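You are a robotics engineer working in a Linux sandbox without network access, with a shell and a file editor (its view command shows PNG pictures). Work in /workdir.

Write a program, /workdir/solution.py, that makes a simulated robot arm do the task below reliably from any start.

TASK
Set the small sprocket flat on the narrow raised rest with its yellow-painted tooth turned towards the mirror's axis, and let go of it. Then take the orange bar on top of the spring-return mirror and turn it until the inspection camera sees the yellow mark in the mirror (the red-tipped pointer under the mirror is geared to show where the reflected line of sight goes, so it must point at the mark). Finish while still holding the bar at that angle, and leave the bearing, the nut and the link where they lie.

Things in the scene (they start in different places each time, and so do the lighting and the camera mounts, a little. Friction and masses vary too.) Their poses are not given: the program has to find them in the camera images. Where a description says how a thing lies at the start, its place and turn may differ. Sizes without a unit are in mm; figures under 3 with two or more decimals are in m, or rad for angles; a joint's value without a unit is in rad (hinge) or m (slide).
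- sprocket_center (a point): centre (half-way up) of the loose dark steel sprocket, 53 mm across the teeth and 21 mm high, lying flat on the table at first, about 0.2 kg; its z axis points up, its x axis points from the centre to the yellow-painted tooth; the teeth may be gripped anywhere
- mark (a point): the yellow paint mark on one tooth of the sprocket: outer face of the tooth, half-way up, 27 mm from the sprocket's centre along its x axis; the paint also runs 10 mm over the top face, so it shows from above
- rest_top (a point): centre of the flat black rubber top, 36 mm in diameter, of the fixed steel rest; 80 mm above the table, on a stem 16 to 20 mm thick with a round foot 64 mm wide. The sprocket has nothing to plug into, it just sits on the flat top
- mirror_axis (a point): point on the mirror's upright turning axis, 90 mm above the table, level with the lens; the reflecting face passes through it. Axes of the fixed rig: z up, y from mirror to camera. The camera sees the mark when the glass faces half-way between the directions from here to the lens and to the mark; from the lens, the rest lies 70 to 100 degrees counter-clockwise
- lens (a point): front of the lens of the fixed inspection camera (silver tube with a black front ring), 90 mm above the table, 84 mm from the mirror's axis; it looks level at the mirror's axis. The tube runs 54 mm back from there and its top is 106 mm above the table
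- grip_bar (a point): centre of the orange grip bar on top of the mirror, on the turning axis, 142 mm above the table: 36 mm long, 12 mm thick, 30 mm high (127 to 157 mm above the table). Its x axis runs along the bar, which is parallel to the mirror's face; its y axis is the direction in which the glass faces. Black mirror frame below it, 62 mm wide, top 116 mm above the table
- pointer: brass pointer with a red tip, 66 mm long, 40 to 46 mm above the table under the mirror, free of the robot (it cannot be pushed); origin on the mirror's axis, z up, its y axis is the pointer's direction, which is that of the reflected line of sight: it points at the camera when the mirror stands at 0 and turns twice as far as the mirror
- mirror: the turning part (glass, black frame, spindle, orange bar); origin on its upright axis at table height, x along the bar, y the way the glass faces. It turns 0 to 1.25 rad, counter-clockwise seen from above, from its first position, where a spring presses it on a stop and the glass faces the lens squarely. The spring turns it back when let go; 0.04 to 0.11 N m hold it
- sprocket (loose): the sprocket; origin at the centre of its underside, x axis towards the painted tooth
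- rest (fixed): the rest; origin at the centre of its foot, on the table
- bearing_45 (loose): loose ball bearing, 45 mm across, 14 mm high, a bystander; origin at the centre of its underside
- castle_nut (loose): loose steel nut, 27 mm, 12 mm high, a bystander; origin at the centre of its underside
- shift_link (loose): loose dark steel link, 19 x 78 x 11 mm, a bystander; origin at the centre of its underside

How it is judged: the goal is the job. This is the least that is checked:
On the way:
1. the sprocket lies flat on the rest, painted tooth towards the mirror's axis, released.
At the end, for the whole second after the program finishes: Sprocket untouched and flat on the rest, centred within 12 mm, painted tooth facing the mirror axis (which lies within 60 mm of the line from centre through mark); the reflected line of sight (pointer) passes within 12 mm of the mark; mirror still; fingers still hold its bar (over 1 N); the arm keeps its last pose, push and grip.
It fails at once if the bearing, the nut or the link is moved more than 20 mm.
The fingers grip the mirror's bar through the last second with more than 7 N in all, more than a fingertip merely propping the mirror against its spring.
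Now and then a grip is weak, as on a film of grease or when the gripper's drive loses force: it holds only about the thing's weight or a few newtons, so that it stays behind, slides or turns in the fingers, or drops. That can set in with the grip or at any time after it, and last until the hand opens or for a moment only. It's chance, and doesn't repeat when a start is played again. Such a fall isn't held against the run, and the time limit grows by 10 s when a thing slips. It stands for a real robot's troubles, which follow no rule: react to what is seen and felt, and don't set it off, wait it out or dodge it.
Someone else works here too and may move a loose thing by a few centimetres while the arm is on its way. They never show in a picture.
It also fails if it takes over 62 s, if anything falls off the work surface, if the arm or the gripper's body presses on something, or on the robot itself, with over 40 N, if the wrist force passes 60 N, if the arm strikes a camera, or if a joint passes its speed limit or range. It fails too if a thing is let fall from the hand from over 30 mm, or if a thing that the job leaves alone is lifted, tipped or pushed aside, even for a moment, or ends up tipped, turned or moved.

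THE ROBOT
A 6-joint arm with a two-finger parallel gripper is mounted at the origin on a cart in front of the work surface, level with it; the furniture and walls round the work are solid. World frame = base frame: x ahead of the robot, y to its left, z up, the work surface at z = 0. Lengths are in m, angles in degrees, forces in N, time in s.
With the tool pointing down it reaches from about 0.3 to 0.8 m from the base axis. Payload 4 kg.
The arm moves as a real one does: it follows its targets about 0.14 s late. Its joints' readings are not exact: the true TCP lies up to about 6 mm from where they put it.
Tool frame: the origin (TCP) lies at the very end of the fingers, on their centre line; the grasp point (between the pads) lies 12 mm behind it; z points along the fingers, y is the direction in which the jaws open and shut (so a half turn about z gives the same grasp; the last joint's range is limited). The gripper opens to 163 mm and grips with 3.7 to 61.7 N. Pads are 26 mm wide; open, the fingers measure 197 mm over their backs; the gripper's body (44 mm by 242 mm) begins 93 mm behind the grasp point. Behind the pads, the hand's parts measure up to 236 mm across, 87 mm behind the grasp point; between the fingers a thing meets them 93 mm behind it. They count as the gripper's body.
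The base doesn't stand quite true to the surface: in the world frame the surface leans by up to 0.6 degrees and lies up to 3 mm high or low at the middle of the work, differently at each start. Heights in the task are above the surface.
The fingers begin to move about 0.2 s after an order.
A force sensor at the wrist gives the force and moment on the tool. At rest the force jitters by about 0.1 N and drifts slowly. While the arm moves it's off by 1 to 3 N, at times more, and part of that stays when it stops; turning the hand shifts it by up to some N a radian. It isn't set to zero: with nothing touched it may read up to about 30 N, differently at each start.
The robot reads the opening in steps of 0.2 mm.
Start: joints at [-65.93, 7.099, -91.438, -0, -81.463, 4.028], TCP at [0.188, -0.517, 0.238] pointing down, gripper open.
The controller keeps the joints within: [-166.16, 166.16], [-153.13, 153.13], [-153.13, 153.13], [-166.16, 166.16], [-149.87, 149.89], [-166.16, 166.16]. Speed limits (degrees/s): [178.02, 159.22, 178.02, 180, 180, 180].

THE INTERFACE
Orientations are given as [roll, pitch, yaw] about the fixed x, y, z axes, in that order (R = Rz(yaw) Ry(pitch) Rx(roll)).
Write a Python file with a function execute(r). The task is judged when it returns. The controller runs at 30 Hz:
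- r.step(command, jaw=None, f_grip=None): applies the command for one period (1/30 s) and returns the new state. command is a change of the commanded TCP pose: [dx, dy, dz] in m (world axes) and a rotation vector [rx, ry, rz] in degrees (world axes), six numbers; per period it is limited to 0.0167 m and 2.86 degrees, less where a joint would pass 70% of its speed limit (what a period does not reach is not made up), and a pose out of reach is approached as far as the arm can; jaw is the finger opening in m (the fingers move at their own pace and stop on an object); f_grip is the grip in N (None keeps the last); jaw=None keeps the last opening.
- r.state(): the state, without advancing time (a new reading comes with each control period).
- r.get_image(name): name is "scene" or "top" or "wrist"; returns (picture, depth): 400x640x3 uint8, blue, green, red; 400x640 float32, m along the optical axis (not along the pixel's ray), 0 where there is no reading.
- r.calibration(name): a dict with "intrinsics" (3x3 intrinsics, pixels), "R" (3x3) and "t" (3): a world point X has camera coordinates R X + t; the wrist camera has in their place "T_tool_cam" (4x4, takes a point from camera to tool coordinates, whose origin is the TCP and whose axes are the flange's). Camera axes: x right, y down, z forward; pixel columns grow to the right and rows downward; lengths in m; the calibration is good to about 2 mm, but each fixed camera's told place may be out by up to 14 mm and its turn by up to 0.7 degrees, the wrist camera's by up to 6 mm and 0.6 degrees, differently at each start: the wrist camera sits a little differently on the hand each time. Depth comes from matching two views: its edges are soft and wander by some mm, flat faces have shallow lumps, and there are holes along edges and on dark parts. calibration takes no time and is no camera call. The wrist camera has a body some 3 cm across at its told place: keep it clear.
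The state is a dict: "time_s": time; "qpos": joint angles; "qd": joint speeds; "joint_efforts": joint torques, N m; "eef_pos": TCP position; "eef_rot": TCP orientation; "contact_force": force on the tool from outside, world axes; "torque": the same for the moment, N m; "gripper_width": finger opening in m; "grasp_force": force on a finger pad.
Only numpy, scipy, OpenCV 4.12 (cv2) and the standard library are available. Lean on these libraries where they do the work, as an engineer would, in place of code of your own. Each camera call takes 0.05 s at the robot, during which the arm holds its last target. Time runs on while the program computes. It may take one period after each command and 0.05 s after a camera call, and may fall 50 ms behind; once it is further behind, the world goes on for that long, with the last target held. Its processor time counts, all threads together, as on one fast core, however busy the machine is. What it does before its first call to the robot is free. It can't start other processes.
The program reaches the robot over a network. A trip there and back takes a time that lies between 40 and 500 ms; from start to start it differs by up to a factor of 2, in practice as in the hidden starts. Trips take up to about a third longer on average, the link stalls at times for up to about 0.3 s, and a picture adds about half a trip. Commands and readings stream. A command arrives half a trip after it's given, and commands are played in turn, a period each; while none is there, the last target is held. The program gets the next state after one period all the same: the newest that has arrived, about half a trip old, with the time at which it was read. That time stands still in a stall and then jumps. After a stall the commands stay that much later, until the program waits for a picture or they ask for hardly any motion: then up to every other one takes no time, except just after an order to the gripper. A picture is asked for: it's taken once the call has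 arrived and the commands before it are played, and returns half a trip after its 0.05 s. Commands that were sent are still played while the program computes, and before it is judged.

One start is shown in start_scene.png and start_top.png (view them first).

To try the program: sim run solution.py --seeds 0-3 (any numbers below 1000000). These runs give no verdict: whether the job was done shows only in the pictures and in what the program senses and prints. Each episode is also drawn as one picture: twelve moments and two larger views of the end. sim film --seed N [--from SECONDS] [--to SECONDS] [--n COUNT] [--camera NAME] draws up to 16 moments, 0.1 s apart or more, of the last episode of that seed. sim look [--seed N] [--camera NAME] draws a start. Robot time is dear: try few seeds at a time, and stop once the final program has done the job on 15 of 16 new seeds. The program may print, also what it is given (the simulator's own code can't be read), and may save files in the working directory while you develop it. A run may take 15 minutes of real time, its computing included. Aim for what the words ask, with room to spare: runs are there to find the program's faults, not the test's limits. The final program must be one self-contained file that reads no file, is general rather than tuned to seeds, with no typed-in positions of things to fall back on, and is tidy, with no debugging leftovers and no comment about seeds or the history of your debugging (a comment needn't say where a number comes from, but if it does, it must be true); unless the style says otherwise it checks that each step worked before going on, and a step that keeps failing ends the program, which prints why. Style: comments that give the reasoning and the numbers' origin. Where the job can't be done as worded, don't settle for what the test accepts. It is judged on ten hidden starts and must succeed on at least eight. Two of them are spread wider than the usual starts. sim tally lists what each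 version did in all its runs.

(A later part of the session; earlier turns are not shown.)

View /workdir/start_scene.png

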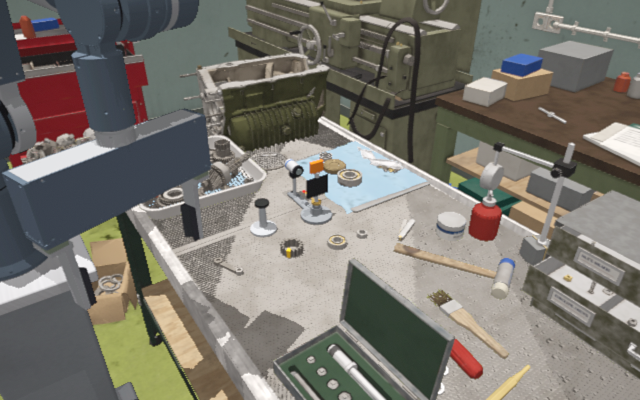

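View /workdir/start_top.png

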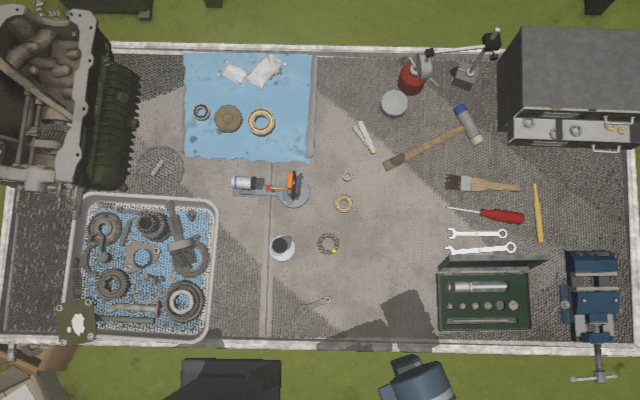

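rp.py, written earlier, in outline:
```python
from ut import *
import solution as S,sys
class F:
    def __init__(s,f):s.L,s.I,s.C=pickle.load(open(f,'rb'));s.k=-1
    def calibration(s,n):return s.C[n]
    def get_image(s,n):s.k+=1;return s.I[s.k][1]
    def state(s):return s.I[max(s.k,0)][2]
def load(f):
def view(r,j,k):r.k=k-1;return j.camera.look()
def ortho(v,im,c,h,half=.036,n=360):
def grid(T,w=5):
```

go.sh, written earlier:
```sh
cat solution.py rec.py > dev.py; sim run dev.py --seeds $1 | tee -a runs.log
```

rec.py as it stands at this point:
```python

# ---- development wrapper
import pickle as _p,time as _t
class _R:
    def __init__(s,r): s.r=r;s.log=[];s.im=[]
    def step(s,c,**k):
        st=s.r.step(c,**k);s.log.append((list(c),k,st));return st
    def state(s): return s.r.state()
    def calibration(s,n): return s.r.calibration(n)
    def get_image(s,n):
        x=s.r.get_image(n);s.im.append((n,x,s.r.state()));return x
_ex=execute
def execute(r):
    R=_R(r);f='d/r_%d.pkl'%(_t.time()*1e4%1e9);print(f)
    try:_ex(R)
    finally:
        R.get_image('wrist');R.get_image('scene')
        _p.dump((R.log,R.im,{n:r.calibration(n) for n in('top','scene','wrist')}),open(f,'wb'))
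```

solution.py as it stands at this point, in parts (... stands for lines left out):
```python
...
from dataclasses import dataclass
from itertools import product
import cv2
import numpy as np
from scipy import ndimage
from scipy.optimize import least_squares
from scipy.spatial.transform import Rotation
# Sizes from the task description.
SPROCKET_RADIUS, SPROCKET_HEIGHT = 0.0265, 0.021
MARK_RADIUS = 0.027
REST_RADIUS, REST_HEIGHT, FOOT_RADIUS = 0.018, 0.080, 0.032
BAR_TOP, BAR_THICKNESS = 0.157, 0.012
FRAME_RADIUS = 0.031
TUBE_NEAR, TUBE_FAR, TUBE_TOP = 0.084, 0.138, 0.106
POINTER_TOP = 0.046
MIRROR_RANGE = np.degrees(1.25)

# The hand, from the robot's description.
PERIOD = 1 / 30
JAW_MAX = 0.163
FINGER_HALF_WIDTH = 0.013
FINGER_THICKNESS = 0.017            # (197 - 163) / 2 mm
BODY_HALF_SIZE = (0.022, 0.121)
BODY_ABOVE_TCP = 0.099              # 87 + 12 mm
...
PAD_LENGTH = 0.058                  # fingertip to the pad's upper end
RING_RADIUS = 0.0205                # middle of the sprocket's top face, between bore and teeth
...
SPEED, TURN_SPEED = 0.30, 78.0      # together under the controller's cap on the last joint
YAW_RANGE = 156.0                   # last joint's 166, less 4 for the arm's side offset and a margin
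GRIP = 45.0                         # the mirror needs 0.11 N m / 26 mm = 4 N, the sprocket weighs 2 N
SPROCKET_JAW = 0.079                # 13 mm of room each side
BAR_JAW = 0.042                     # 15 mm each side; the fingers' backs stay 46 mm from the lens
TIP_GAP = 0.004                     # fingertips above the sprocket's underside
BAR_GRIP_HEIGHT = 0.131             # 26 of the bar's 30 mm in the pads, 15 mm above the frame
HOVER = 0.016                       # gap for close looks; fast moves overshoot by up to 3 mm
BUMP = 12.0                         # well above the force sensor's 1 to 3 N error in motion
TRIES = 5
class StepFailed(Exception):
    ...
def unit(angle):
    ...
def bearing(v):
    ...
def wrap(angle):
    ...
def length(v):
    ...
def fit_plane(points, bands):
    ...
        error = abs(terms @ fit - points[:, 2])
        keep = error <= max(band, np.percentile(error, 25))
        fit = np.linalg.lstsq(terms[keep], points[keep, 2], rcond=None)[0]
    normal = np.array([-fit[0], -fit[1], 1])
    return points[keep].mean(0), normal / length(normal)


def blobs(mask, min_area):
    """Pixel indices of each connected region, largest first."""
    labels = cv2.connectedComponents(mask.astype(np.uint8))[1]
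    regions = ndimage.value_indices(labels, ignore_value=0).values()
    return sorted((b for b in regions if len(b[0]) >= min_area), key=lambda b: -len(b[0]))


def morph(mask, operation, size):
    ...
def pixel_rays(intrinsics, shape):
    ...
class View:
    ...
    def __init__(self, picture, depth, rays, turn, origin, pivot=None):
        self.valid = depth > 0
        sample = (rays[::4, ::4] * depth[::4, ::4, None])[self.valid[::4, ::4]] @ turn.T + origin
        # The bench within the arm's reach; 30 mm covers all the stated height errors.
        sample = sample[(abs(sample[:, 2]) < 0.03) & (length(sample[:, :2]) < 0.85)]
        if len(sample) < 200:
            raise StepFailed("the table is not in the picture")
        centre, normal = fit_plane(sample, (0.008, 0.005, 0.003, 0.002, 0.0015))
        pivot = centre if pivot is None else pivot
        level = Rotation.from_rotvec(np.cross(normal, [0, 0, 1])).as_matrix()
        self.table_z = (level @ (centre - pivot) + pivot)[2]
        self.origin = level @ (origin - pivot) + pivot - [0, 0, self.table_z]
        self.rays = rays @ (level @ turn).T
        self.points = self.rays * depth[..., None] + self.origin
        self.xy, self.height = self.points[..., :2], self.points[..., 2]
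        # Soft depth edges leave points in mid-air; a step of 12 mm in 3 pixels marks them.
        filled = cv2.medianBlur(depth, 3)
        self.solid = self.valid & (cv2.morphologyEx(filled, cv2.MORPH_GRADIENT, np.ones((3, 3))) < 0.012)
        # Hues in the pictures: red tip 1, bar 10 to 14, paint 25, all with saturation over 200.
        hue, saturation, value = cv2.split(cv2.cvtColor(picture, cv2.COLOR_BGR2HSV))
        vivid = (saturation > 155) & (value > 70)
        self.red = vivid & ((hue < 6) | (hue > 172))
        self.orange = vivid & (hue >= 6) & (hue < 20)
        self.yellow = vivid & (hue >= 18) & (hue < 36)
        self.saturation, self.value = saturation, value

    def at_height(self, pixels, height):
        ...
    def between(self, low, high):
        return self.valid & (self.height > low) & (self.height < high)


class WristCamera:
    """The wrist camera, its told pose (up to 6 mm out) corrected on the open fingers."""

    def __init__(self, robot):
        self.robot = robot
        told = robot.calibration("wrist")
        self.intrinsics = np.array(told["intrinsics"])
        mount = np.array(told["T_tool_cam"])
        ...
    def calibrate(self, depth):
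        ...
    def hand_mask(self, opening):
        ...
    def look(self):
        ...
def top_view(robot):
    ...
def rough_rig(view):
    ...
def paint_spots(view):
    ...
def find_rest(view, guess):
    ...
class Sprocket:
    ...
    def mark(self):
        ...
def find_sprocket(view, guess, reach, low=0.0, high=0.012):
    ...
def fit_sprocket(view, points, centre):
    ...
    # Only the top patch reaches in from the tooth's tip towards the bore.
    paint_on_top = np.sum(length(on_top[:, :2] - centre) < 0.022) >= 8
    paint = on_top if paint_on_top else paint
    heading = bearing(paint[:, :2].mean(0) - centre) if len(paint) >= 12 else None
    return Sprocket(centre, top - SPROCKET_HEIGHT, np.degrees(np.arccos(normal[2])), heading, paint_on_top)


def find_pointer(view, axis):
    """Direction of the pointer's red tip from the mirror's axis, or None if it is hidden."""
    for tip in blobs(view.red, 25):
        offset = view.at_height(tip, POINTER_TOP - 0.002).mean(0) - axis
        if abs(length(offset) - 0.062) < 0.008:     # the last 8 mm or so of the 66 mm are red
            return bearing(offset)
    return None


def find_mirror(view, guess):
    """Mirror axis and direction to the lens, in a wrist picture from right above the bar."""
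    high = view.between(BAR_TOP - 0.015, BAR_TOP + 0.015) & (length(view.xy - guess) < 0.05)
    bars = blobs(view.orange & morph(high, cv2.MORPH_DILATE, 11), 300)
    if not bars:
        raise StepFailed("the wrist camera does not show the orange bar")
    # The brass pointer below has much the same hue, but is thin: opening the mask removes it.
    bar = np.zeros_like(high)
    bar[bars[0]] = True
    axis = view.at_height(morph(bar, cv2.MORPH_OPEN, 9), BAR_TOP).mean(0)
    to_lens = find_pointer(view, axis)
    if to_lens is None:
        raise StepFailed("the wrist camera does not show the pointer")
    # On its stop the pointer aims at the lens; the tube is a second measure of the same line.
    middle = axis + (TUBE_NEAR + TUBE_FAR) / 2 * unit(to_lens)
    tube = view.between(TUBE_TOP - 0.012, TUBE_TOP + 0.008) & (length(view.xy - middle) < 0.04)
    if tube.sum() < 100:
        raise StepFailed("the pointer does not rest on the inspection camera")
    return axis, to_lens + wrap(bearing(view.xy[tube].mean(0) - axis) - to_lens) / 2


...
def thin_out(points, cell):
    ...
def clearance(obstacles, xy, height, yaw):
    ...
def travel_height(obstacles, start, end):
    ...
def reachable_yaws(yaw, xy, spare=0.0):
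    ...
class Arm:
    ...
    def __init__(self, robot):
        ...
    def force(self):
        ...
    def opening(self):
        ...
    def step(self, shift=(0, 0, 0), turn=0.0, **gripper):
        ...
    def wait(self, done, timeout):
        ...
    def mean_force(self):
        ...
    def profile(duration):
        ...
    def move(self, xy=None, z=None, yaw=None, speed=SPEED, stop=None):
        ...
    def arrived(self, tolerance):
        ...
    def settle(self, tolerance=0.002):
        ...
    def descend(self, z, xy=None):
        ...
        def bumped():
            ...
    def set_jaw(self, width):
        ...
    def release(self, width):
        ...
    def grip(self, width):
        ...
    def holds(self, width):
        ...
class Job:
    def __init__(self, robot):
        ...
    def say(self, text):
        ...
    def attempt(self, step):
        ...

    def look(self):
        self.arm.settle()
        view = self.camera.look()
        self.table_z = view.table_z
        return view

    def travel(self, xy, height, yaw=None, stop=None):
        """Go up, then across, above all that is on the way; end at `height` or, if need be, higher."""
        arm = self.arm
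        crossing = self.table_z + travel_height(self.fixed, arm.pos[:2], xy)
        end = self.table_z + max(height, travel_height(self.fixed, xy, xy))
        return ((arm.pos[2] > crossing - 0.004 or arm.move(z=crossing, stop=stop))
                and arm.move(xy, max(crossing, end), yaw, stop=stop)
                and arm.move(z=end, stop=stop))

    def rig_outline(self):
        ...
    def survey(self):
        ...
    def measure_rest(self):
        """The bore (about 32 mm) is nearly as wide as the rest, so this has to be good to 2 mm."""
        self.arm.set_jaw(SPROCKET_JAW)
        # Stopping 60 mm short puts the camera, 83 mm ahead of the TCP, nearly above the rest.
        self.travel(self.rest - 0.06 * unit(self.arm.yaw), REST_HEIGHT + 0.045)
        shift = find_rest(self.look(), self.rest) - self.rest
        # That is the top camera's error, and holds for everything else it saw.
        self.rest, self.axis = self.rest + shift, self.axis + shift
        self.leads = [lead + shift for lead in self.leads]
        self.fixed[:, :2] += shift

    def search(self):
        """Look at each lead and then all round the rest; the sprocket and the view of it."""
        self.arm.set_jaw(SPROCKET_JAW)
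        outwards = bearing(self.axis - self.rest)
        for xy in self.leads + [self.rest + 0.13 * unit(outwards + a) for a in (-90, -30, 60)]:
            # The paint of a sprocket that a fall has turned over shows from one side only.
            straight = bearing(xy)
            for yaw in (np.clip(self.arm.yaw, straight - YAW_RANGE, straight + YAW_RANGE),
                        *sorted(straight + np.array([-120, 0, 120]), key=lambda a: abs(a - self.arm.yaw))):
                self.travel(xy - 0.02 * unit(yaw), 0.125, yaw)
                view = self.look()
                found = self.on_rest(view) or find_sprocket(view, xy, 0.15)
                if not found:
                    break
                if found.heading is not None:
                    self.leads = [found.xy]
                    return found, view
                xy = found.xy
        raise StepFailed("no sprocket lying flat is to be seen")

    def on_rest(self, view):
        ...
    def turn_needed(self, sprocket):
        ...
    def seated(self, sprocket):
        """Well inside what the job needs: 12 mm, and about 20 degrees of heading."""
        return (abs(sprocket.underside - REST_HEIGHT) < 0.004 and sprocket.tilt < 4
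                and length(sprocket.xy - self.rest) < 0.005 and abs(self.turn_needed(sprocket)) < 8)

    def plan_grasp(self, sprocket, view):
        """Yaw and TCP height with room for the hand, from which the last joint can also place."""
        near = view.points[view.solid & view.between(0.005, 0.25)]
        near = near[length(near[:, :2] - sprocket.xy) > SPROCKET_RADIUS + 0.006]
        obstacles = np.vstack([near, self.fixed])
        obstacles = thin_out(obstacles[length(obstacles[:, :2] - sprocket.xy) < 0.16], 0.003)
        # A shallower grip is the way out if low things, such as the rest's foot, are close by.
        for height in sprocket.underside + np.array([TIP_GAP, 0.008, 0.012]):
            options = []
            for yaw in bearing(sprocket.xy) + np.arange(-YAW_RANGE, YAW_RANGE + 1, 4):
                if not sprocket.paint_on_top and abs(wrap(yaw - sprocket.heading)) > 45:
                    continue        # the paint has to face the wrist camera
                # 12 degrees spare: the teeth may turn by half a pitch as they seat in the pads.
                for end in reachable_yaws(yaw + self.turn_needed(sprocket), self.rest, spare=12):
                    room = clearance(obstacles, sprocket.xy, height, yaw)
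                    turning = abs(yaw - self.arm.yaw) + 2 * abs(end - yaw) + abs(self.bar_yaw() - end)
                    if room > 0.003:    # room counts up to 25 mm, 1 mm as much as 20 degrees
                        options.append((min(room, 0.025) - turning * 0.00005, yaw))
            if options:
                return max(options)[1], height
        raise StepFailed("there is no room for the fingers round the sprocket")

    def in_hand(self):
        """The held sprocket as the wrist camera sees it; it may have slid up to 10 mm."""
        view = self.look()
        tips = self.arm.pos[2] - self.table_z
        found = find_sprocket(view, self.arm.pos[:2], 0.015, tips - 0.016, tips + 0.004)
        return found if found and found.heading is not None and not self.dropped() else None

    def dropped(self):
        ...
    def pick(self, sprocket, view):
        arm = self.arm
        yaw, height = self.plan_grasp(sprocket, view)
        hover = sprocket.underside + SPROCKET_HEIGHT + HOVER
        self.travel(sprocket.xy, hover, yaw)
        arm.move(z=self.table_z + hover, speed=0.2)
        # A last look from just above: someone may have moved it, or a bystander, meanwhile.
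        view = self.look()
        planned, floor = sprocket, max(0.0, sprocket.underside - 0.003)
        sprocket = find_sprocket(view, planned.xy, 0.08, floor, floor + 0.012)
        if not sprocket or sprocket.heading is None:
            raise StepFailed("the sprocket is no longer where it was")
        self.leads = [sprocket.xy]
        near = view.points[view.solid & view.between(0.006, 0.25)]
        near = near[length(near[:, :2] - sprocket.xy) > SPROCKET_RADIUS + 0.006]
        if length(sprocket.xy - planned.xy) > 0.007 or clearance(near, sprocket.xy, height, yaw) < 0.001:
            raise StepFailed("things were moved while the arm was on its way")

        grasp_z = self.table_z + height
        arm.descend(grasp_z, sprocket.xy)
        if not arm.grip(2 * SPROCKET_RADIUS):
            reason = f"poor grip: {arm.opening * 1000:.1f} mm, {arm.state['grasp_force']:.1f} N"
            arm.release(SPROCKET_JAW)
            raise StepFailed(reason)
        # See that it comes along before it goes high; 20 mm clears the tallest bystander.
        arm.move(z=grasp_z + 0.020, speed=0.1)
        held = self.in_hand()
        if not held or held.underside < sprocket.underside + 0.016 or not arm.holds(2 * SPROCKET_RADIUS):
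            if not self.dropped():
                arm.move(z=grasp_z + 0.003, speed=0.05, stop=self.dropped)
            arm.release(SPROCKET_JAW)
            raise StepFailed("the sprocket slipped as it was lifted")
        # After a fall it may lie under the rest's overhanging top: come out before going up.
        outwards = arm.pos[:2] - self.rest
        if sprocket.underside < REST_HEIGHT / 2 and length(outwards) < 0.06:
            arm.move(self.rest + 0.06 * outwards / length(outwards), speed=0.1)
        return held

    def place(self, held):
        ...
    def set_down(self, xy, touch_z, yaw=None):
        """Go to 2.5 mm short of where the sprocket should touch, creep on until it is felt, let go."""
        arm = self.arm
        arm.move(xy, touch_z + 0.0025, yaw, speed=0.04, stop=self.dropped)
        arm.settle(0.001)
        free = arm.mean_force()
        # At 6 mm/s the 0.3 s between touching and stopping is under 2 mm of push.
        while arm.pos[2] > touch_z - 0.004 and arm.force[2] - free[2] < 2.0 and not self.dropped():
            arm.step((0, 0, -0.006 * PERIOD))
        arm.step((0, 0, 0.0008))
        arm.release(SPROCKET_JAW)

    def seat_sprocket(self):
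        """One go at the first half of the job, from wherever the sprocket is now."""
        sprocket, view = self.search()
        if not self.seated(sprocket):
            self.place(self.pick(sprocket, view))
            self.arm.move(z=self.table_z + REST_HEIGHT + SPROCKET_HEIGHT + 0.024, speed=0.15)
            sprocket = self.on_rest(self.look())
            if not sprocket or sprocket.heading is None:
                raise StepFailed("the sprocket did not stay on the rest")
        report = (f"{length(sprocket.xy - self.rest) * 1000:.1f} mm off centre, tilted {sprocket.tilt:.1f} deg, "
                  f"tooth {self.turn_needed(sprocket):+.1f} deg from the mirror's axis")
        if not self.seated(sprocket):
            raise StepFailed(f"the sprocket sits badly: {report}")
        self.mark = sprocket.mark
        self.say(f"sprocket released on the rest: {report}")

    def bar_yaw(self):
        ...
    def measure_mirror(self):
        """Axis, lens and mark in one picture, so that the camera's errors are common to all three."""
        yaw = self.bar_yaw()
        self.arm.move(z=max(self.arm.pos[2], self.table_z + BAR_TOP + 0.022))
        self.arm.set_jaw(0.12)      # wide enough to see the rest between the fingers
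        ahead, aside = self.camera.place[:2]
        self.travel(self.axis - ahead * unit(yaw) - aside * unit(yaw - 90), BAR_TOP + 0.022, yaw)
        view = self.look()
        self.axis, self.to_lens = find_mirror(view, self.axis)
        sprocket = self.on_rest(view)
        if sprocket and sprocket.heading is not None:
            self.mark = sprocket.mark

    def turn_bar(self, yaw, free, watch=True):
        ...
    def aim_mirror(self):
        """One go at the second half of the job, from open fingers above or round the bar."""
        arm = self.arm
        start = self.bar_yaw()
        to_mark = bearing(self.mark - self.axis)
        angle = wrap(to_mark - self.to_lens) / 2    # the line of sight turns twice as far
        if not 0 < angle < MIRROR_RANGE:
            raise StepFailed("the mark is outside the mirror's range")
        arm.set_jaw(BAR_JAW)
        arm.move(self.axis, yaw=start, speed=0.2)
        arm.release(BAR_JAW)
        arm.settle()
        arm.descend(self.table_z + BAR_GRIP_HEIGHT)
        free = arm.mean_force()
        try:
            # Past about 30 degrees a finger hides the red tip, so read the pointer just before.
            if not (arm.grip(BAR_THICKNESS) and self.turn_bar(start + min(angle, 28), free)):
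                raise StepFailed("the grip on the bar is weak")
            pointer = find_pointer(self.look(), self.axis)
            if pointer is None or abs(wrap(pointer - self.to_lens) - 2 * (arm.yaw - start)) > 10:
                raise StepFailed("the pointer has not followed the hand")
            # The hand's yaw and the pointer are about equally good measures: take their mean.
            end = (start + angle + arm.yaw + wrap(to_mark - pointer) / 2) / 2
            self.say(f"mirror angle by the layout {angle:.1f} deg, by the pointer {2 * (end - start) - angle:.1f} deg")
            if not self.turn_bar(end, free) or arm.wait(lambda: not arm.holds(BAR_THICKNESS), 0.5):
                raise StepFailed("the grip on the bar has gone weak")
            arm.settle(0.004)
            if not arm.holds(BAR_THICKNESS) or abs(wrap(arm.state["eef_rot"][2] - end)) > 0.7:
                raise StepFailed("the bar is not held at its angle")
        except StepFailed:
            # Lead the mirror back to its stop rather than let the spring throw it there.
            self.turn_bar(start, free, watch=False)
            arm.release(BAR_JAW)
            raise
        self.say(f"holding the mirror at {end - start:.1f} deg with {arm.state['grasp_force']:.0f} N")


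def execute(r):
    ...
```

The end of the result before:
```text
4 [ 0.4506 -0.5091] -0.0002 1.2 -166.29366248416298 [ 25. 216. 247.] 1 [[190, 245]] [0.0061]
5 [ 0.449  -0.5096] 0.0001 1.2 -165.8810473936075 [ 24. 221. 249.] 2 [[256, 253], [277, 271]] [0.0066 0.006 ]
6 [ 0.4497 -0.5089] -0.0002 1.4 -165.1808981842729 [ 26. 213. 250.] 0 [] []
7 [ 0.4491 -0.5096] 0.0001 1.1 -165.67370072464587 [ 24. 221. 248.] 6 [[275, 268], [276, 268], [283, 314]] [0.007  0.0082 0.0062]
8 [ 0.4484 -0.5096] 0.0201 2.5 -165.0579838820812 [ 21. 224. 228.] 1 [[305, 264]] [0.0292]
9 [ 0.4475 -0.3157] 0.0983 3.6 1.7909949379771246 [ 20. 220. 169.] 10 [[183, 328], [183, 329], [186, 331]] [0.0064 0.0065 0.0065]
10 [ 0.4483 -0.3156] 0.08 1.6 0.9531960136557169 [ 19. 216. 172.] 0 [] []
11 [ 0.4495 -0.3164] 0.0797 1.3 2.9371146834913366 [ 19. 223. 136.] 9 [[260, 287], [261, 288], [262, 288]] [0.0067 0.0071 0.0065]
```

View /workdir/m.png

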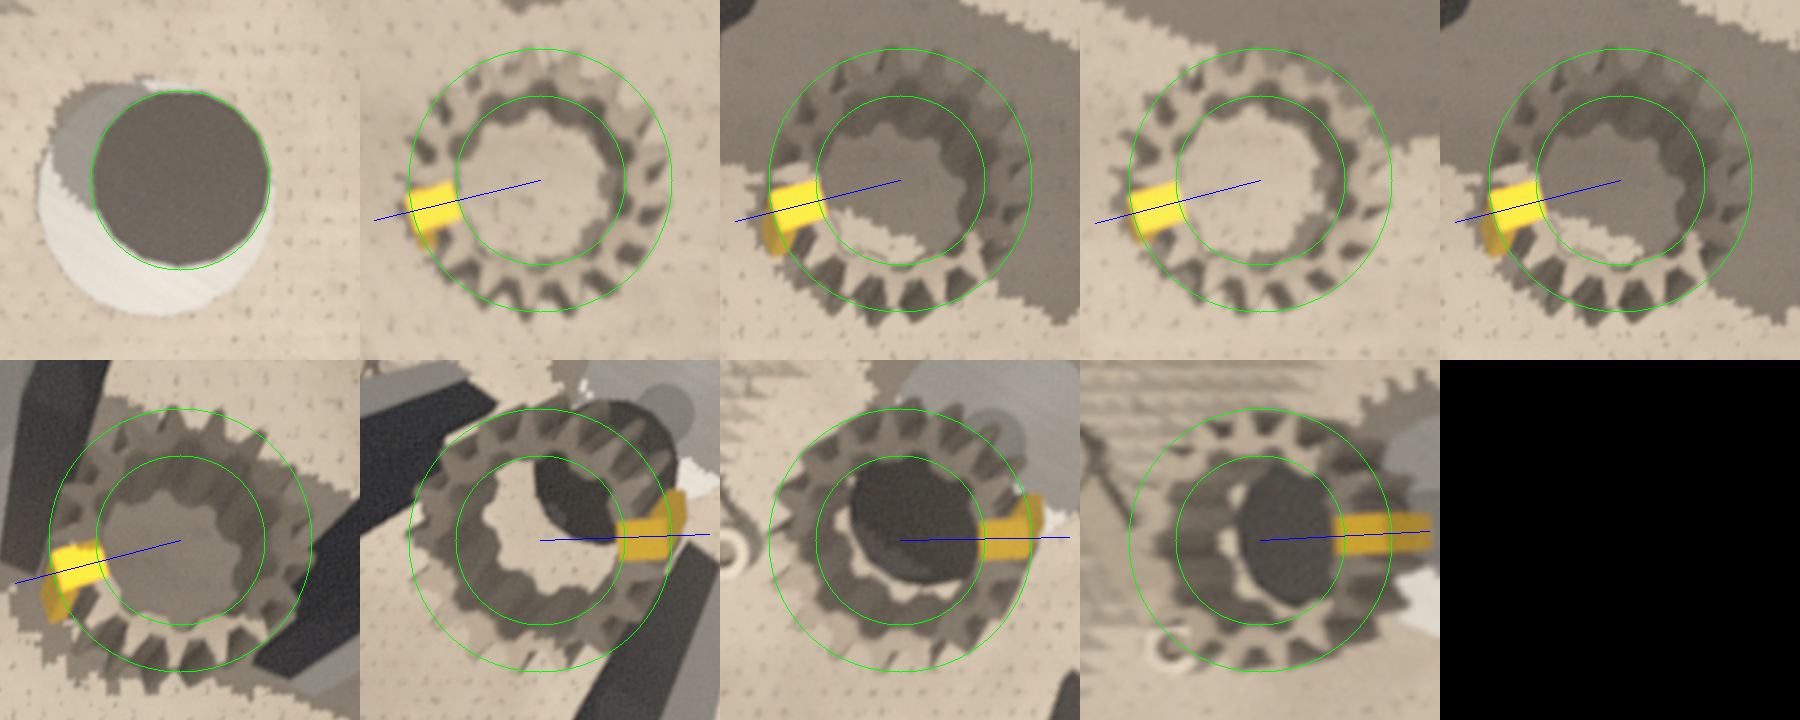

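```bash
cd /workdir; cat > ed.py <<'E'
def ed(*pairs):
    s=open('solution.py').read()
    for a,b in pairs:
        assert s.count(a)==1,(s.count(a),a)
        s=s.replace(a,b)
    open('solution.py','w').write(s)
E
python3 - <<'E'
from ed import ed
ed(("""        # Soft depth edges leave points in mid-air; a step of 12 mm in 3 pixels marks them.
        filled = cv2.medianBlur(depth, 3)
        self.solid = self.valid & (cv2.morphologyEx(filled, cv2.MORPH_GRADIENT, np.ones((3, 3))) < 0.012)
        # Hues in the pictures: red tip 1, bar 10 to 14, paint 25, all with saturation over 200.
""","""        # Hues in the pictures: red tip 1, bar 10 to 14, paint 25 (19 in shadow), all with
        # saturation over 200. The bands are wider since the light's colour varies.
"""),
("self.valid = depth > 0\n","self.depth, self.valid = depth, depth > 0\n"),
("(value > 70)","(value > 50)"),
("(hue >= 18) & (hue < 36)","(hue >= 15) & (hue < 36)"),
("""(self.height < high)

""","""(self.height < high)

    def obstacles(self, sprocket):
        \"\"\"Points on everything but the sprocket that stands over 5 mm high.\"\"\"
        # Soft depth edges leave points in mid-air; a step of 20 mm within 5 pixels marks them.
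        steps = cv2.morphologyEx(cv2.medianBlur(self.depth, 3), cv2.MORPH_GRADIENT, np.ones((5, 5)))
        mask = self.between(0.005, 0.25) & (steps < 0.02)
        mask &= length(self.xy - sprocket.xy) > SPROCKET_RADIUS + 0.006
        return self.points[morph(mask, cv2.MORPH_OPEN, 3)]

"""),
("""        near = view.points[view.solid & view.between(0.005, 0.25)]
        near = near[length(near[:, :2] - sprocket.xy) > SPROCKET_RADIUS + 0.006]
        obstacles = np.vstack([near, self.fixed])
""","""        obstacles = np.vstack([view.obstacles(sprocket), self.fixed])
"""),
("""        near = view.points[view.solid & view.between(0.006, 0.25)]
        near = near[length(near[:, :2] - sprocket.xy) > SPROCKET_RADIUS + 0.006]
        if length(sprocket.xy - planned.xy) > 0.007 or clearance(near, sprocket.xy, height, yaw) < 0.001:
            raise StepFailed("things were moved while the arm was on its way")
""","""        if length(sprocket.xy - planned.xy) > 0.007:
            raise StepFailed("the sprocket was moved while the arm was on its way")
        # 2 mm more lenient than the plan, so that noise alone does not overturn it.
        if clearance(view.obstacles(sprocket), sprocket.xy, height + 0.002, yaw) < 0.001:
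            raise StepFailed("something is now in the fingers' way")
"""),
("""        # At 6 mm/s the 0.3 s between touching and stopping is under 2 mm of push.
""","""        # At 4 mm/s the 0.3 s between touching and stopping is 1.2 mm of push, which is taken back.
"""),("-0.006 * PERIOD","-0.004 * PERIOD"),("(0, 0, 0.0008)","(0, 0, 0.0012)"),
("Go to 2.5 mm short","Go to 2 mm short"),("touch_z + 0.0025","touch_z + 0.002"),
("sprocket.tilt < 4","sprocket.tilt < 6"),("abs(self.turn_needed(sprocket)) < 8","abs(self.turn_needed(sprocket)) < 10"),
("""        outwards = bearing(self.axis - self.rest)
""","""        self.rise(LOOK_HEIGHT)
        outwards = bearing(self.axis - self.rest)
"""),
("unit(yaw), 0.125, yaw)","unit(yaw), LOOK_HEIGHT, yaw)"),
("REST_HEIGHT + 0.045)","LOOK_HEIGHT)"),
("self.arm.move(z=self.table_z + REST_HEIGHT + SPROCKET_HEIGHT + 0.024, speed=0.15)","self.rise(LOOK_HEIGHT)"),
("self.arm.move(z=max(self.arm.pos[2], self.table_z + BAR_TOP + 0.022))","self.rise(BAR_TOP + 0.022)"),
("BUMP = ","LOOK_HEIGHT = 0.125                 # 24 mm above a sprocket on the rest\nBUMP = "),
("    def travel(self,","""    def rise(self, height):
        self.arm.move(z=max(self.arm.pos[2], self.table_z + height))

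    def travel(self,"""),
("self.arm.set_jaw(0.12)      # wide enough to see the rest between the fingers","self.arm.set_jaw(JAW_MAX)       # to see the rest between the fingers"),
("""        view = self.look()
        self.axis, self.to_lens = find_mirror(view, self.axis)
        sprocket = self.on_rest(view)
        if sprocket and sprocket.heading is not None:
            self.mark = sprocket.mark
""","""        self.arm.release(JAW_MAX)
        view = self.look()
        self.axis, self.to_lens = find_mirror(view, self.axis)
        if length(self.axis - view.origin[:2]) > 0.01:
            raise StepFailed("the bar was seen from the side, which shifts its outline")
        sprocket = self.on_rest(view)
        if sprocket and sprocket.heading is not None:
            self.mark = sprocket.mark
        elif not np.any(length(view.at_height(view.yellow, REST_HEIGHT + SPROCKET_HEIGHT / 2) - self.mark) < 0.005):
            # From so far aside the ring may be hard to fit, but the paint must be where it was left.
            self.attempt(self.seat_sprocket)
            raise StepFailed("the mark was not where it had been left")
"""),
)
E
sh go.sh 2-5
```

```text
seed 2: ran (30.19 s, 0.05 s of it while the program computed)
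  peaks (forces smoothed over 0.04 s; joint_speed as a share of its limit): {'wrist_N': 17.7, 'joint_speed': 0.41}; upsets: ['sprocket was moved 19 mm at 4.4 s']
  printed:
    d/r_175065611.pkl
     19.4 s  sprocket released on the rest: 1.1 mm off centre, tilted 1.3 deg, tooth -0.1 deg from the mirror's axis
     26.9 s  mirror angle by the layout 40.5 deg, by the pointer 40.6 deg
     28.4 s  holding the mirror at 40.5 deg with 45 N
seed 3: ran (26.11 s, 0.06 s of it while the program computed)
  peaks (forces smoothed over 0.04 s; joint_speed as a share of its limit): {'wrist_N': 19.06, 'joint_speed': 0.5}; upsets: ['sprocket was moved 25 mm at 1.1 s']
  printed:
    d/r_175066577.pkl
     15.8 s  sprocket released on the rest: 0.5 mm off centre, tilted 1.7 deg, tooth +0.8 deg from the mirror's axis
     22.7 s  mirror angle by the layout 43.6 deg, by the pointer 43.2 deg
     24.4 s  holding the mirror at 43.4 deg with 45 N
seed 4: ran (30.02 s, 0.32 s of it while the program computed)
  peaks (forces smoothed over 0.04 s; joint_speed as a share of its limit): {'wrist_N': 5.05, 'joint_speed': 0.58}
  printed:
    d/r_175065641.pkl
     19.3 s  sprocket released on the rest: 0.5 mm off centre, tilted 1.3 deg, tooth -1.8 deg from the mirror's axis
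     26.6 s  mirror angle by the layout 44.2 deg, by the pointer 43.5 deg
     28.3 s  holding the mirror at 43.8 deg with 45 N
seed 5: ran (28.98 s)
  peaks (forces smoothed over 0.04 s; joint_speed as a share of its limit): {'wrist_N': 15.09, 'joint_speed': 0.43}
  printed:
    d/r_175067269.pkl
     18.2 s  sprocket released on the rest: 0.8 mm off centre, tilted 1.8 deg, tooth +1.8 deg from the mirror's axis
     25.6 s  mirror angle by the layout 44.9 deg, by the pointer 43.0 deg
     27.3 s  holding the mirror at 44.0 deg with 45 N
seed 2 drawn, picture: /workdir/pics/film_14_2.png
seed 3 drawn, picture: /workdir/pics/film_14_3.png
seed 4 drawn, picture: /workdir/pics/film_14_4.png
seed 5 drawn, picture: /workdir/pics/film_14_5.png
4 run
```

```bash
cd /workdir; cat > ev.py <<'E'
# independent check: pointer tip, bar and paint in the final scene picture; last wrist views
from rp import *
import re
txt=open('runs.log').read();runs=re.findall(r'seed (\d+): .*?(d/r_\d+.pkl)',txt,re.S)[-int(sys.argv[1]):];rows=[]
for sd,f in runs:
    r,j=load(f);im,dep=r.I[-1][1];c=r.C['scene'];v=S.View(im,dep,S.pixel_rays(c['intrinsics'],dep.shape),c['R'].T,-c['R'].T@c['t'])
    T=[];msg=''
    try:
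        k=max(i for i,(n,x,s) in enumerate(r.I) if n=='wrist' and s['gripper_width']>.155 and i>2);w=view(r,j,k);ax,tl=S.find_mirror(w,w.origin[:2]);sp=S.find_sprocket(w,j.rest,.05,.08,.084)
        T+=[ortho(w,r.I[k][1][0],ax+.04*S.unit(tl),.157,.07,300),cv2.resize(draw(w,r.I[k][1][0],sp),(300,300))]
        def cen(m,h,g,rad):
            p=v.at_height(m,h);p=p[S.length(p-g)<rad];return p.mean(0)
        y=cen(v.yellow,.096,sp.mark,.04);sh=sp.xy+.0245*S.unit(sp.heading)-y
        tip=cen(v.red,.044,ax+.062*S.unit(S.bearing(sp.mark-ax))-sh,.04)+sh
        e=S.wrap(S.bearing(tip-ax)-S.bearing(sp.mark-ax));msg='scene miss %.1f mm (tip r %.0f) ptr-tube %.1f'%(np.radians(e)*S.length(sp.mark-ax)*1e3,S.length(tip-ax)*1e3,2*(S.find_pointer(w,ax)-tl))
        q=c['intrinsics']@(c['R']@np.r_[(ax+sp.xy)/2,.08]+c['t']);u,vv=(q[:2]/q[2]).astype(int)
        T+=[cv2.resize(im[vv-55:vv+55,u-55:u+55],(300,300),interpolation=cv2.INTER_CUBIC)]
    except Exception as x:msg=repr(x);T=[cv2.resize(im,(900,300))]
    Fz=np.array([s['contact_force'] for _,_,s in r.L]);d=S.length(Fz-Fz[0]);s=r.L[-1][2]
    print(sd,msg,'peak at',round(r.L[d.argmax()][2]['time_s'],1),np.round(Fz[d.argmax()]-Fz[0]),'end F',round(d[-1]),'w',s['gripper_width'],'g',round(s['grasp_force']))
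    rows.append(cv2.putText(np.hstack(T),sd,(5,25),0,.8,(0,0,255),2))
cv2.imwrite('m.png',grid(rows,2))
E
python3 ev.py 4
```

View /workdir/m.png

View /workdir/pics/film_14_5.png

```text
2 scene miss 23.2 mm (tip r 58) ptr-tube 0.2 peak at 26.6 [-4. 12. 13.] end F 8 w 0.01188 g 45
3 scene miss 19.5 mm (tip r 61) ptr-tube 0.8 peak at 22.1 [-6. 11. 15.] end F 12 w 0.01188 g 45
4 scene miss 23.5 mm (tip r 58) ptr-tube 0.5 peak at 17.8 [0. 0. 5.] end F 3 w 0.01188 g 45
5 scene miss 23.1 mm (tip r 60) ptr-tube 0.5 peak at 26.2 [-7.  5. 11.] end F 7 w 0.01188 g 45
```

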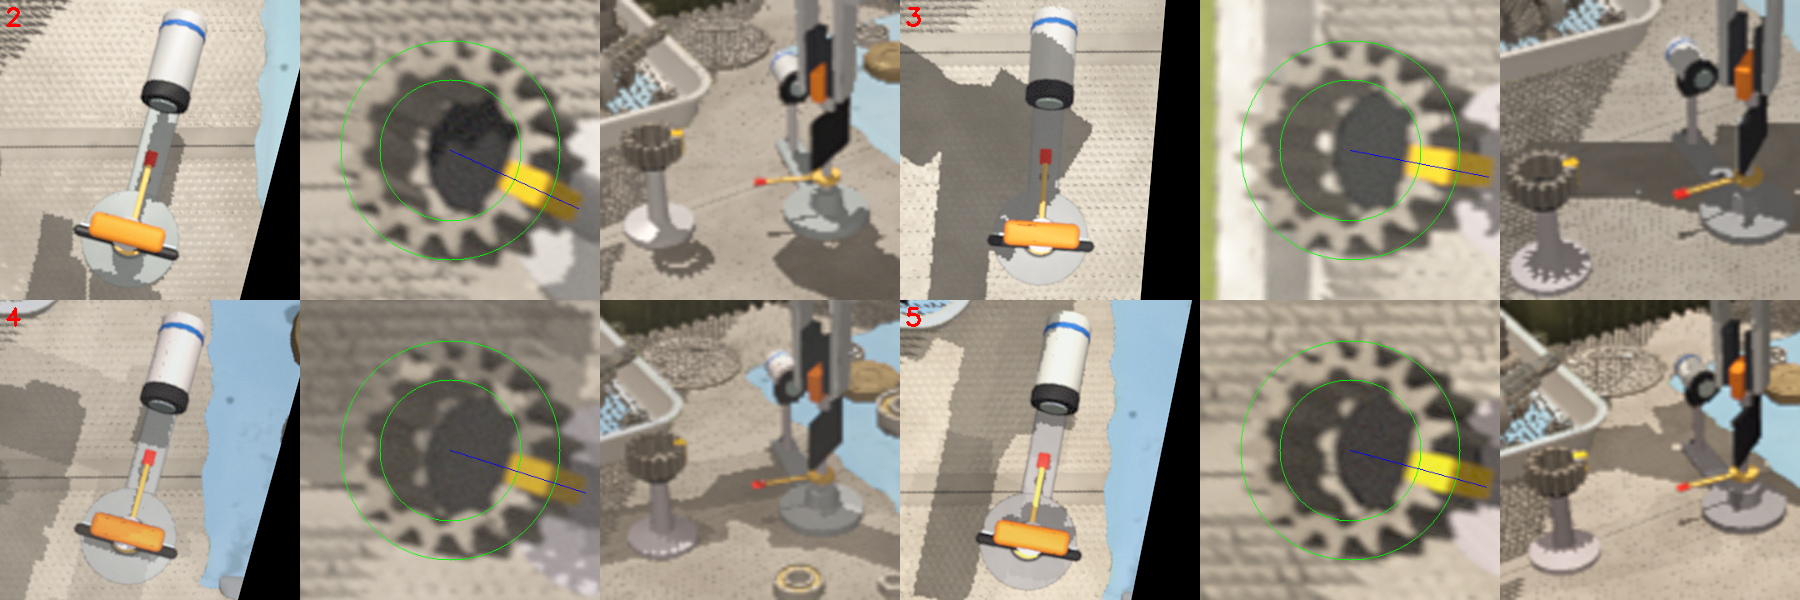

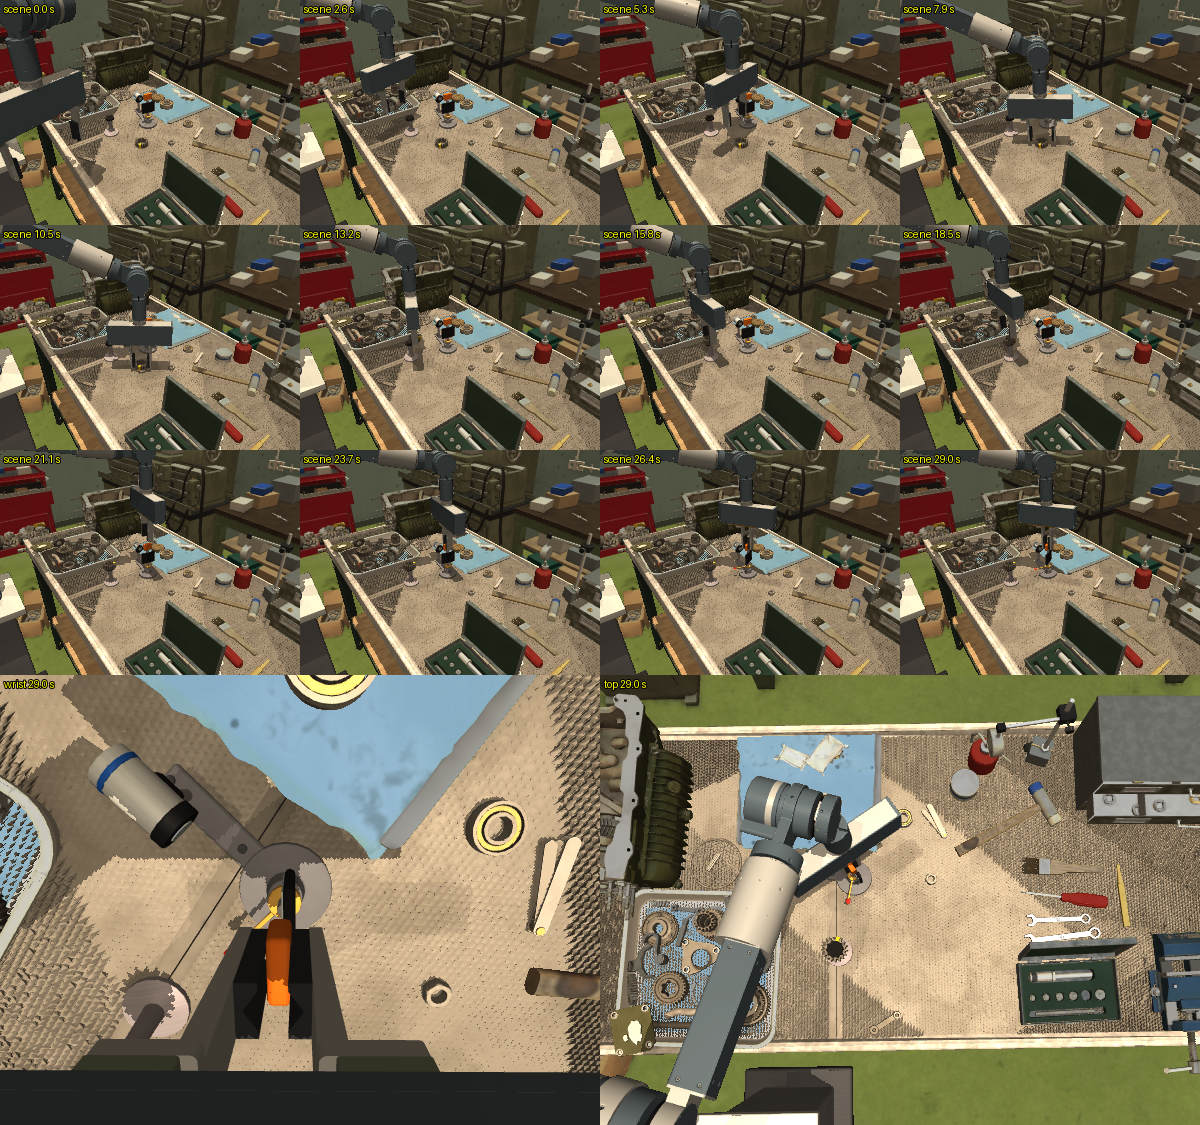

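```bash
cd /workdir; sed -i 's/cen(v.yellow,.096/cen(v.yellow\&(v.value>150),.1005/; s/+.0245\*/+.0225*/; s/cen(v.red,.044/cen(v.red,.043/' ev.py; python3 ev.py 5
cat > a4.py <<'E'
from rp import *
import re
runs=re.findall(r'seed (\d+): .*?(d/r_\d+.pkl)',open('runs.log').read(),re.S)[-5:];T=[]
for sd,f in runs:
    r,j=load(f);n=len(r.I);w=view(r,j,n-4);ax,tl=S.find_mirror(w,w.origin[:2]);v=view(r,j,n-3);s=r.state()
    t0=w.at_height(S.blobs(w.red&(S.length(w.xy-ax)<.1),25)[0],.044).mean(0)-ax
    print(sd,j.camera.place,'tl',round(tl,1),'turn',round(s['eef_rot'][2]-tl+90,1),'ptr',round(S.wrap(S.find_pointer(v,ax)-tl)/2,1),'tcp-ax',(s['eef_pos'][:2]-ax)*1e3,'tz',round(w.table_z,4),round(v.table_z,4),'r0',S.length(t0),[(len(b[0]),round(S.length(v.at_height(b,.044).mean(0)-ax),4)) for b in S.blobs(v.red,25)])
    o=ortho(v,r.I[n-3][1][0],ax,.044,.075,600);u=S.unit(tl+2*(s['eef_rot'][2]-tl+90));cv2.line(o,(300,300),(int(300+290*u[0]),int(300-290*u[1])),(255,0,0));cv2.circle(o,(300,300),52,(0,255,0));T.append(o)
cv2.imwrite('m.png',grid(T,3))
E
python3 a4.py
```

View /workdir/m.png

```text
1 ValueError('max() iterable argument is empty') peak at 27.9 [-5.  7. 12.] end F 8 w 0.01188 g 45
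2 scene miss 3.2 mm (tip r 59) ptr-tube 0.2 peak at 26.6 [-4. 12. 13.] end F 8 w 0.01188 g 45
3 scene miss 1.9 mm (tip r 60) ptr-tube 0.8 peak at 22.1 [-6. 11. 15.] end F 12 w 0.01188 g 45
4 scene miss 5.0 mm (tip r 57) ptr-tube 0.5 peak at 17.8 [0. 0. 5.] end F 3 w 0.01188 g 45
5 scene miss 1.5 mm (tip r 59) ptr-tube 0.5 peak at 26.2 [-7.  5. 11.] end F 7 w 0.01188 g 45
1 [ 0.0864  0.0158 -0.1741] tl 94.9 turn 27.9 ptr 28.6 tcp-ax [-0.0324 -0.2388] tz 0.0023 0.0018 r0 0.06019880562409771 [(177, np.float64(0.3664)), (125, np.float64(0.0611))]
2 [ 0.0887  0.0107 -0.1764] tl 75.2 turn 28.0 ptr 27.8 tcp-ax [0.265 0.923] tz 0.0018 0.0021 r0 0.060569037533448354 [(112, np.float64(0.0612))]
3 [ 0.0835  0.0114 -0.1724] tl 87.6 turn 27.9 ptr 28.4 tcp-ax [0.0055 0.9571] tz -0.0006 0.0002 r0 0.06029096644577013 [(111, np.float64(0.0617))]
4 [ 0.0821  0.0116 -0.1784] tl 75.0 turn 28.0 ptr 28.8 tcp-ax [ 0.0735 -0.5873] tz 0.0083 0.0088 r0 0.05924898906661266 [(118, np.float64(0.0597))]
5 [ 0.0799  0.0099 -0.1775] tl 80.3 turn 28.1 ptr 29.9 tcp-ax [-0.089  -1.0263] tz 0.0034 0.0038 r0 0.058091274668052875 [(116, np.float64(0.0607))]
```

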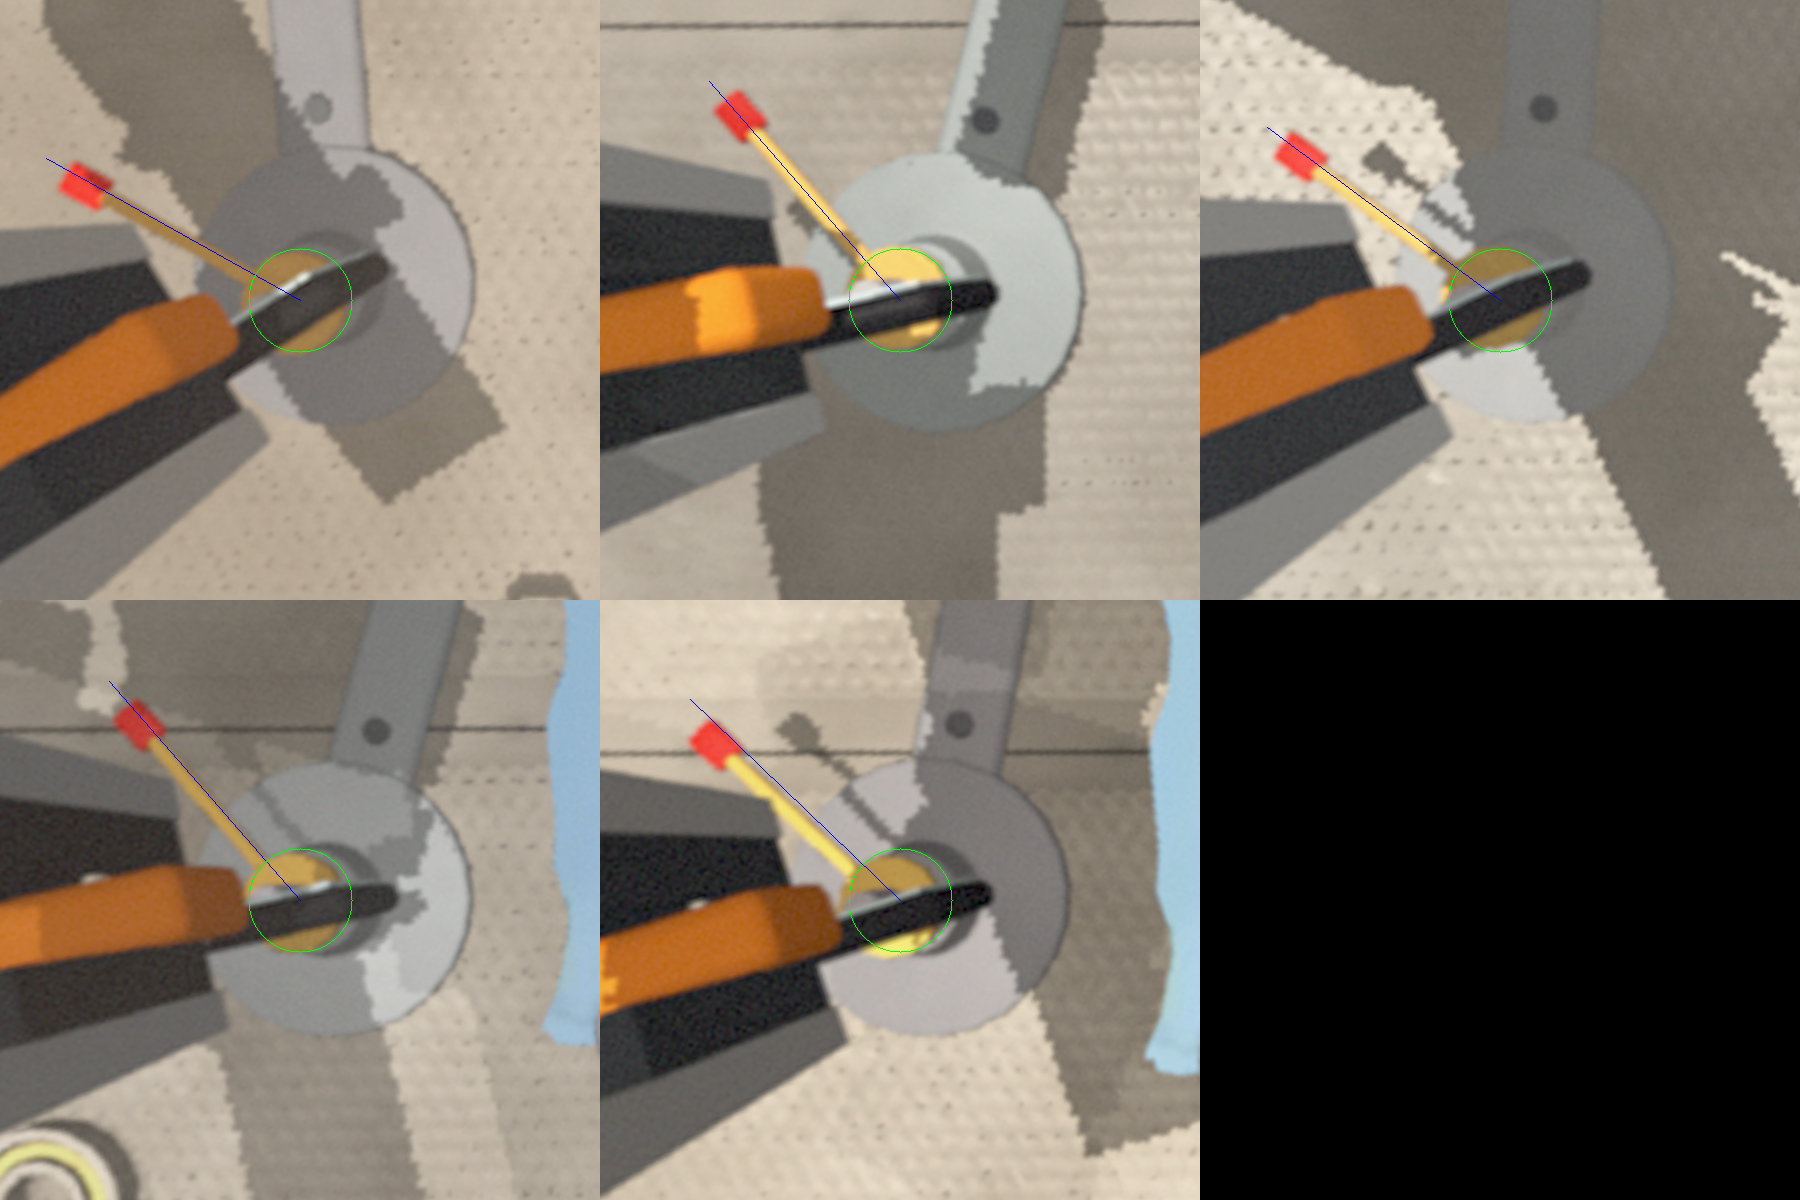

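```bash
cd /workdir; python3 - <<'E'
from ed import ed
s=open('solution.py').read()
old=s[s.index("def find_pointer"):s.index("def find_mirror")]
ed((old,'''def find_pointer(view, axis):
    """Direction of the pointer, or None if it is hidden.

    The red tip says which way it lies; the angle comes from a line through its whole
    length, since 1 mm of error in the axis would turn axis-to-tip by a degree.
    """
    for tip in blobs(view.red, 25):
        tip = view.at_height(tip, POINTER_HEIGHT).mean(0) - axis
        if abs(length(tip) - 0.060) > 0.008:    # the last 12 mm of the 66 mm are red
            continue
        # Brass is paler than the paints, but far more saturated than the grey steel below it.
        points = view.at_height((view.saturation > 115) & (view.value > 50), POINTER_HEIGHT) - axis
        along, across = np.array([unit(bearing(tip)), unit(bearing(tip) + 90)]) @ points.T
        shaft = (along > 0.018) & (along < 0.07) & (abs(across) < 0.006)    # outside the hub
        if np.ptp(along[shaft]) < 0.03:
            return bearing(tip)
        return bearing(tip) + np.degrees(np.arctan(np.polyfit(along[shaft], across[shaft], 1)[0]))
    return None


'''),
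("POINTER_TOP = 0.046","POINTER_HEIGHT = 0.043"),
("def blobs(",'''def fit_table(points, band):
    """Centre and normal of the table. Cloths and trays would tilt a plain fit, so planes
    through random triples compete: most points within `band`, and fewest below it."""
    random = np.random.default_rng(0)
    a, b, c = random.choice(points, (3, 400))
    normals = np.cross(b - a, c - a)
    usable = abs(normals[:, 2]) > 0.999 * length(normals)   # within 2.5 degrees of level
    a, normals = a[usable], normals[usable] / normals[usable, 2:]
    above = random.choice(points, 2000) @ normals.T - np.sum(a * normals, axis=1)
    best = np.argmax(np.sum(abs(above) < band, axis=0) - 3 * np.sum(above < -2 * band, axis=0))
    above = (points - a[best]) @ normals[best]
    return fit_plane(points[abs(above) < 1.5 * band], (1.0, band, band))


def blobs('''),
("centre, normal = fit_plane(sample, (0.008, 0.005, 0.003, 0.002, 0.0015))","""# The table's depth scatters by 0.7 mm from 0.35 m away, and by more from further off.
        centre, normal = fit_table(sample, 0.0035 * origin[2])"""),
("# Past about 30 degrees a finger hides the red tip, so read the pointer just before.","# From about 28 degrees on a finger hides the pointer, so read it just before."),
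("min(angle, 28)","min(angle, 25)"))
E
python3 a4.py; python3 ev.py 4
sed -i "s/R.get_image('wrist');R.get_image('scene')/R.get_image('top');R.get_image('scene')/" rec.py
```

```text
1 [ 0.0864  0.0158 -0.1741] tl 95.0 turn 27.8 ptr 28.0 tcp-ax [-0.0312 -0.2418] tz 0.0023 0.0018 r0 0.060219668127287934 [(177, np.float64(0.3664)), (125, np.float64(0.0611))]
2 [ 0.0887  0.0107 -0.1764] tl 74.9 turn 28.3 ptr 28.0 tcp-ax [0.2668 0.9209] tz 0.0017 0.0021 r0 0.060578290471083936 [(112, np.float64(0.0613))]
3 [ 0.0835  0.0114 -0.1724] tl 86.8 turn 28.7 ptr 28.6 tcp-ax [0.0133 0.9545] tz -0.0007 0.0002 r0 0.06030711033924993 [(111, np.float64(0.0617))]
4 [ 0.0821  0.0116 -0.1784] tl 74.6 turn 28.5 ptr 28.2 tcp-ax [ 0.0537 -0.6264] tz 0.0079 0.0071 r0 0.05950930966591246 [(118, np.float64(0.059))]
5 [ 0.0799  0.0099 -0.1775] tl 79.9 turn 28.5 ptr 28.9 tcp-ax [-0.0882 -1.0369] tz 0.0034 0.0031 r0 0.05814779796538482 [(116, np.float64(0.0605))]
2 scene miss 3.8 mm (tip r 59) ptr-tube -0.5 peak at 26.6 [-4. 12. 13.] end F 8 w 0.01188 g 45
3 scene miss 3.4 mm (tip r 60) ptr-tube -0.8 peak at 22.1 [-6. 11. 15.] end F 12 w 0.01188 g 45
4 scene miss 4.1 mm (tip r 57) ptr-tube -0.4 peak at 17.8 [0. 0. 5.] end F 3 w 0.01188 g 45
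5 scene miss 0.7 mm (tip r 59) ptr-tube -0.4 peak at 26.2 [-7.  5. 11.] end F 7 w 0.01188 g 45
```

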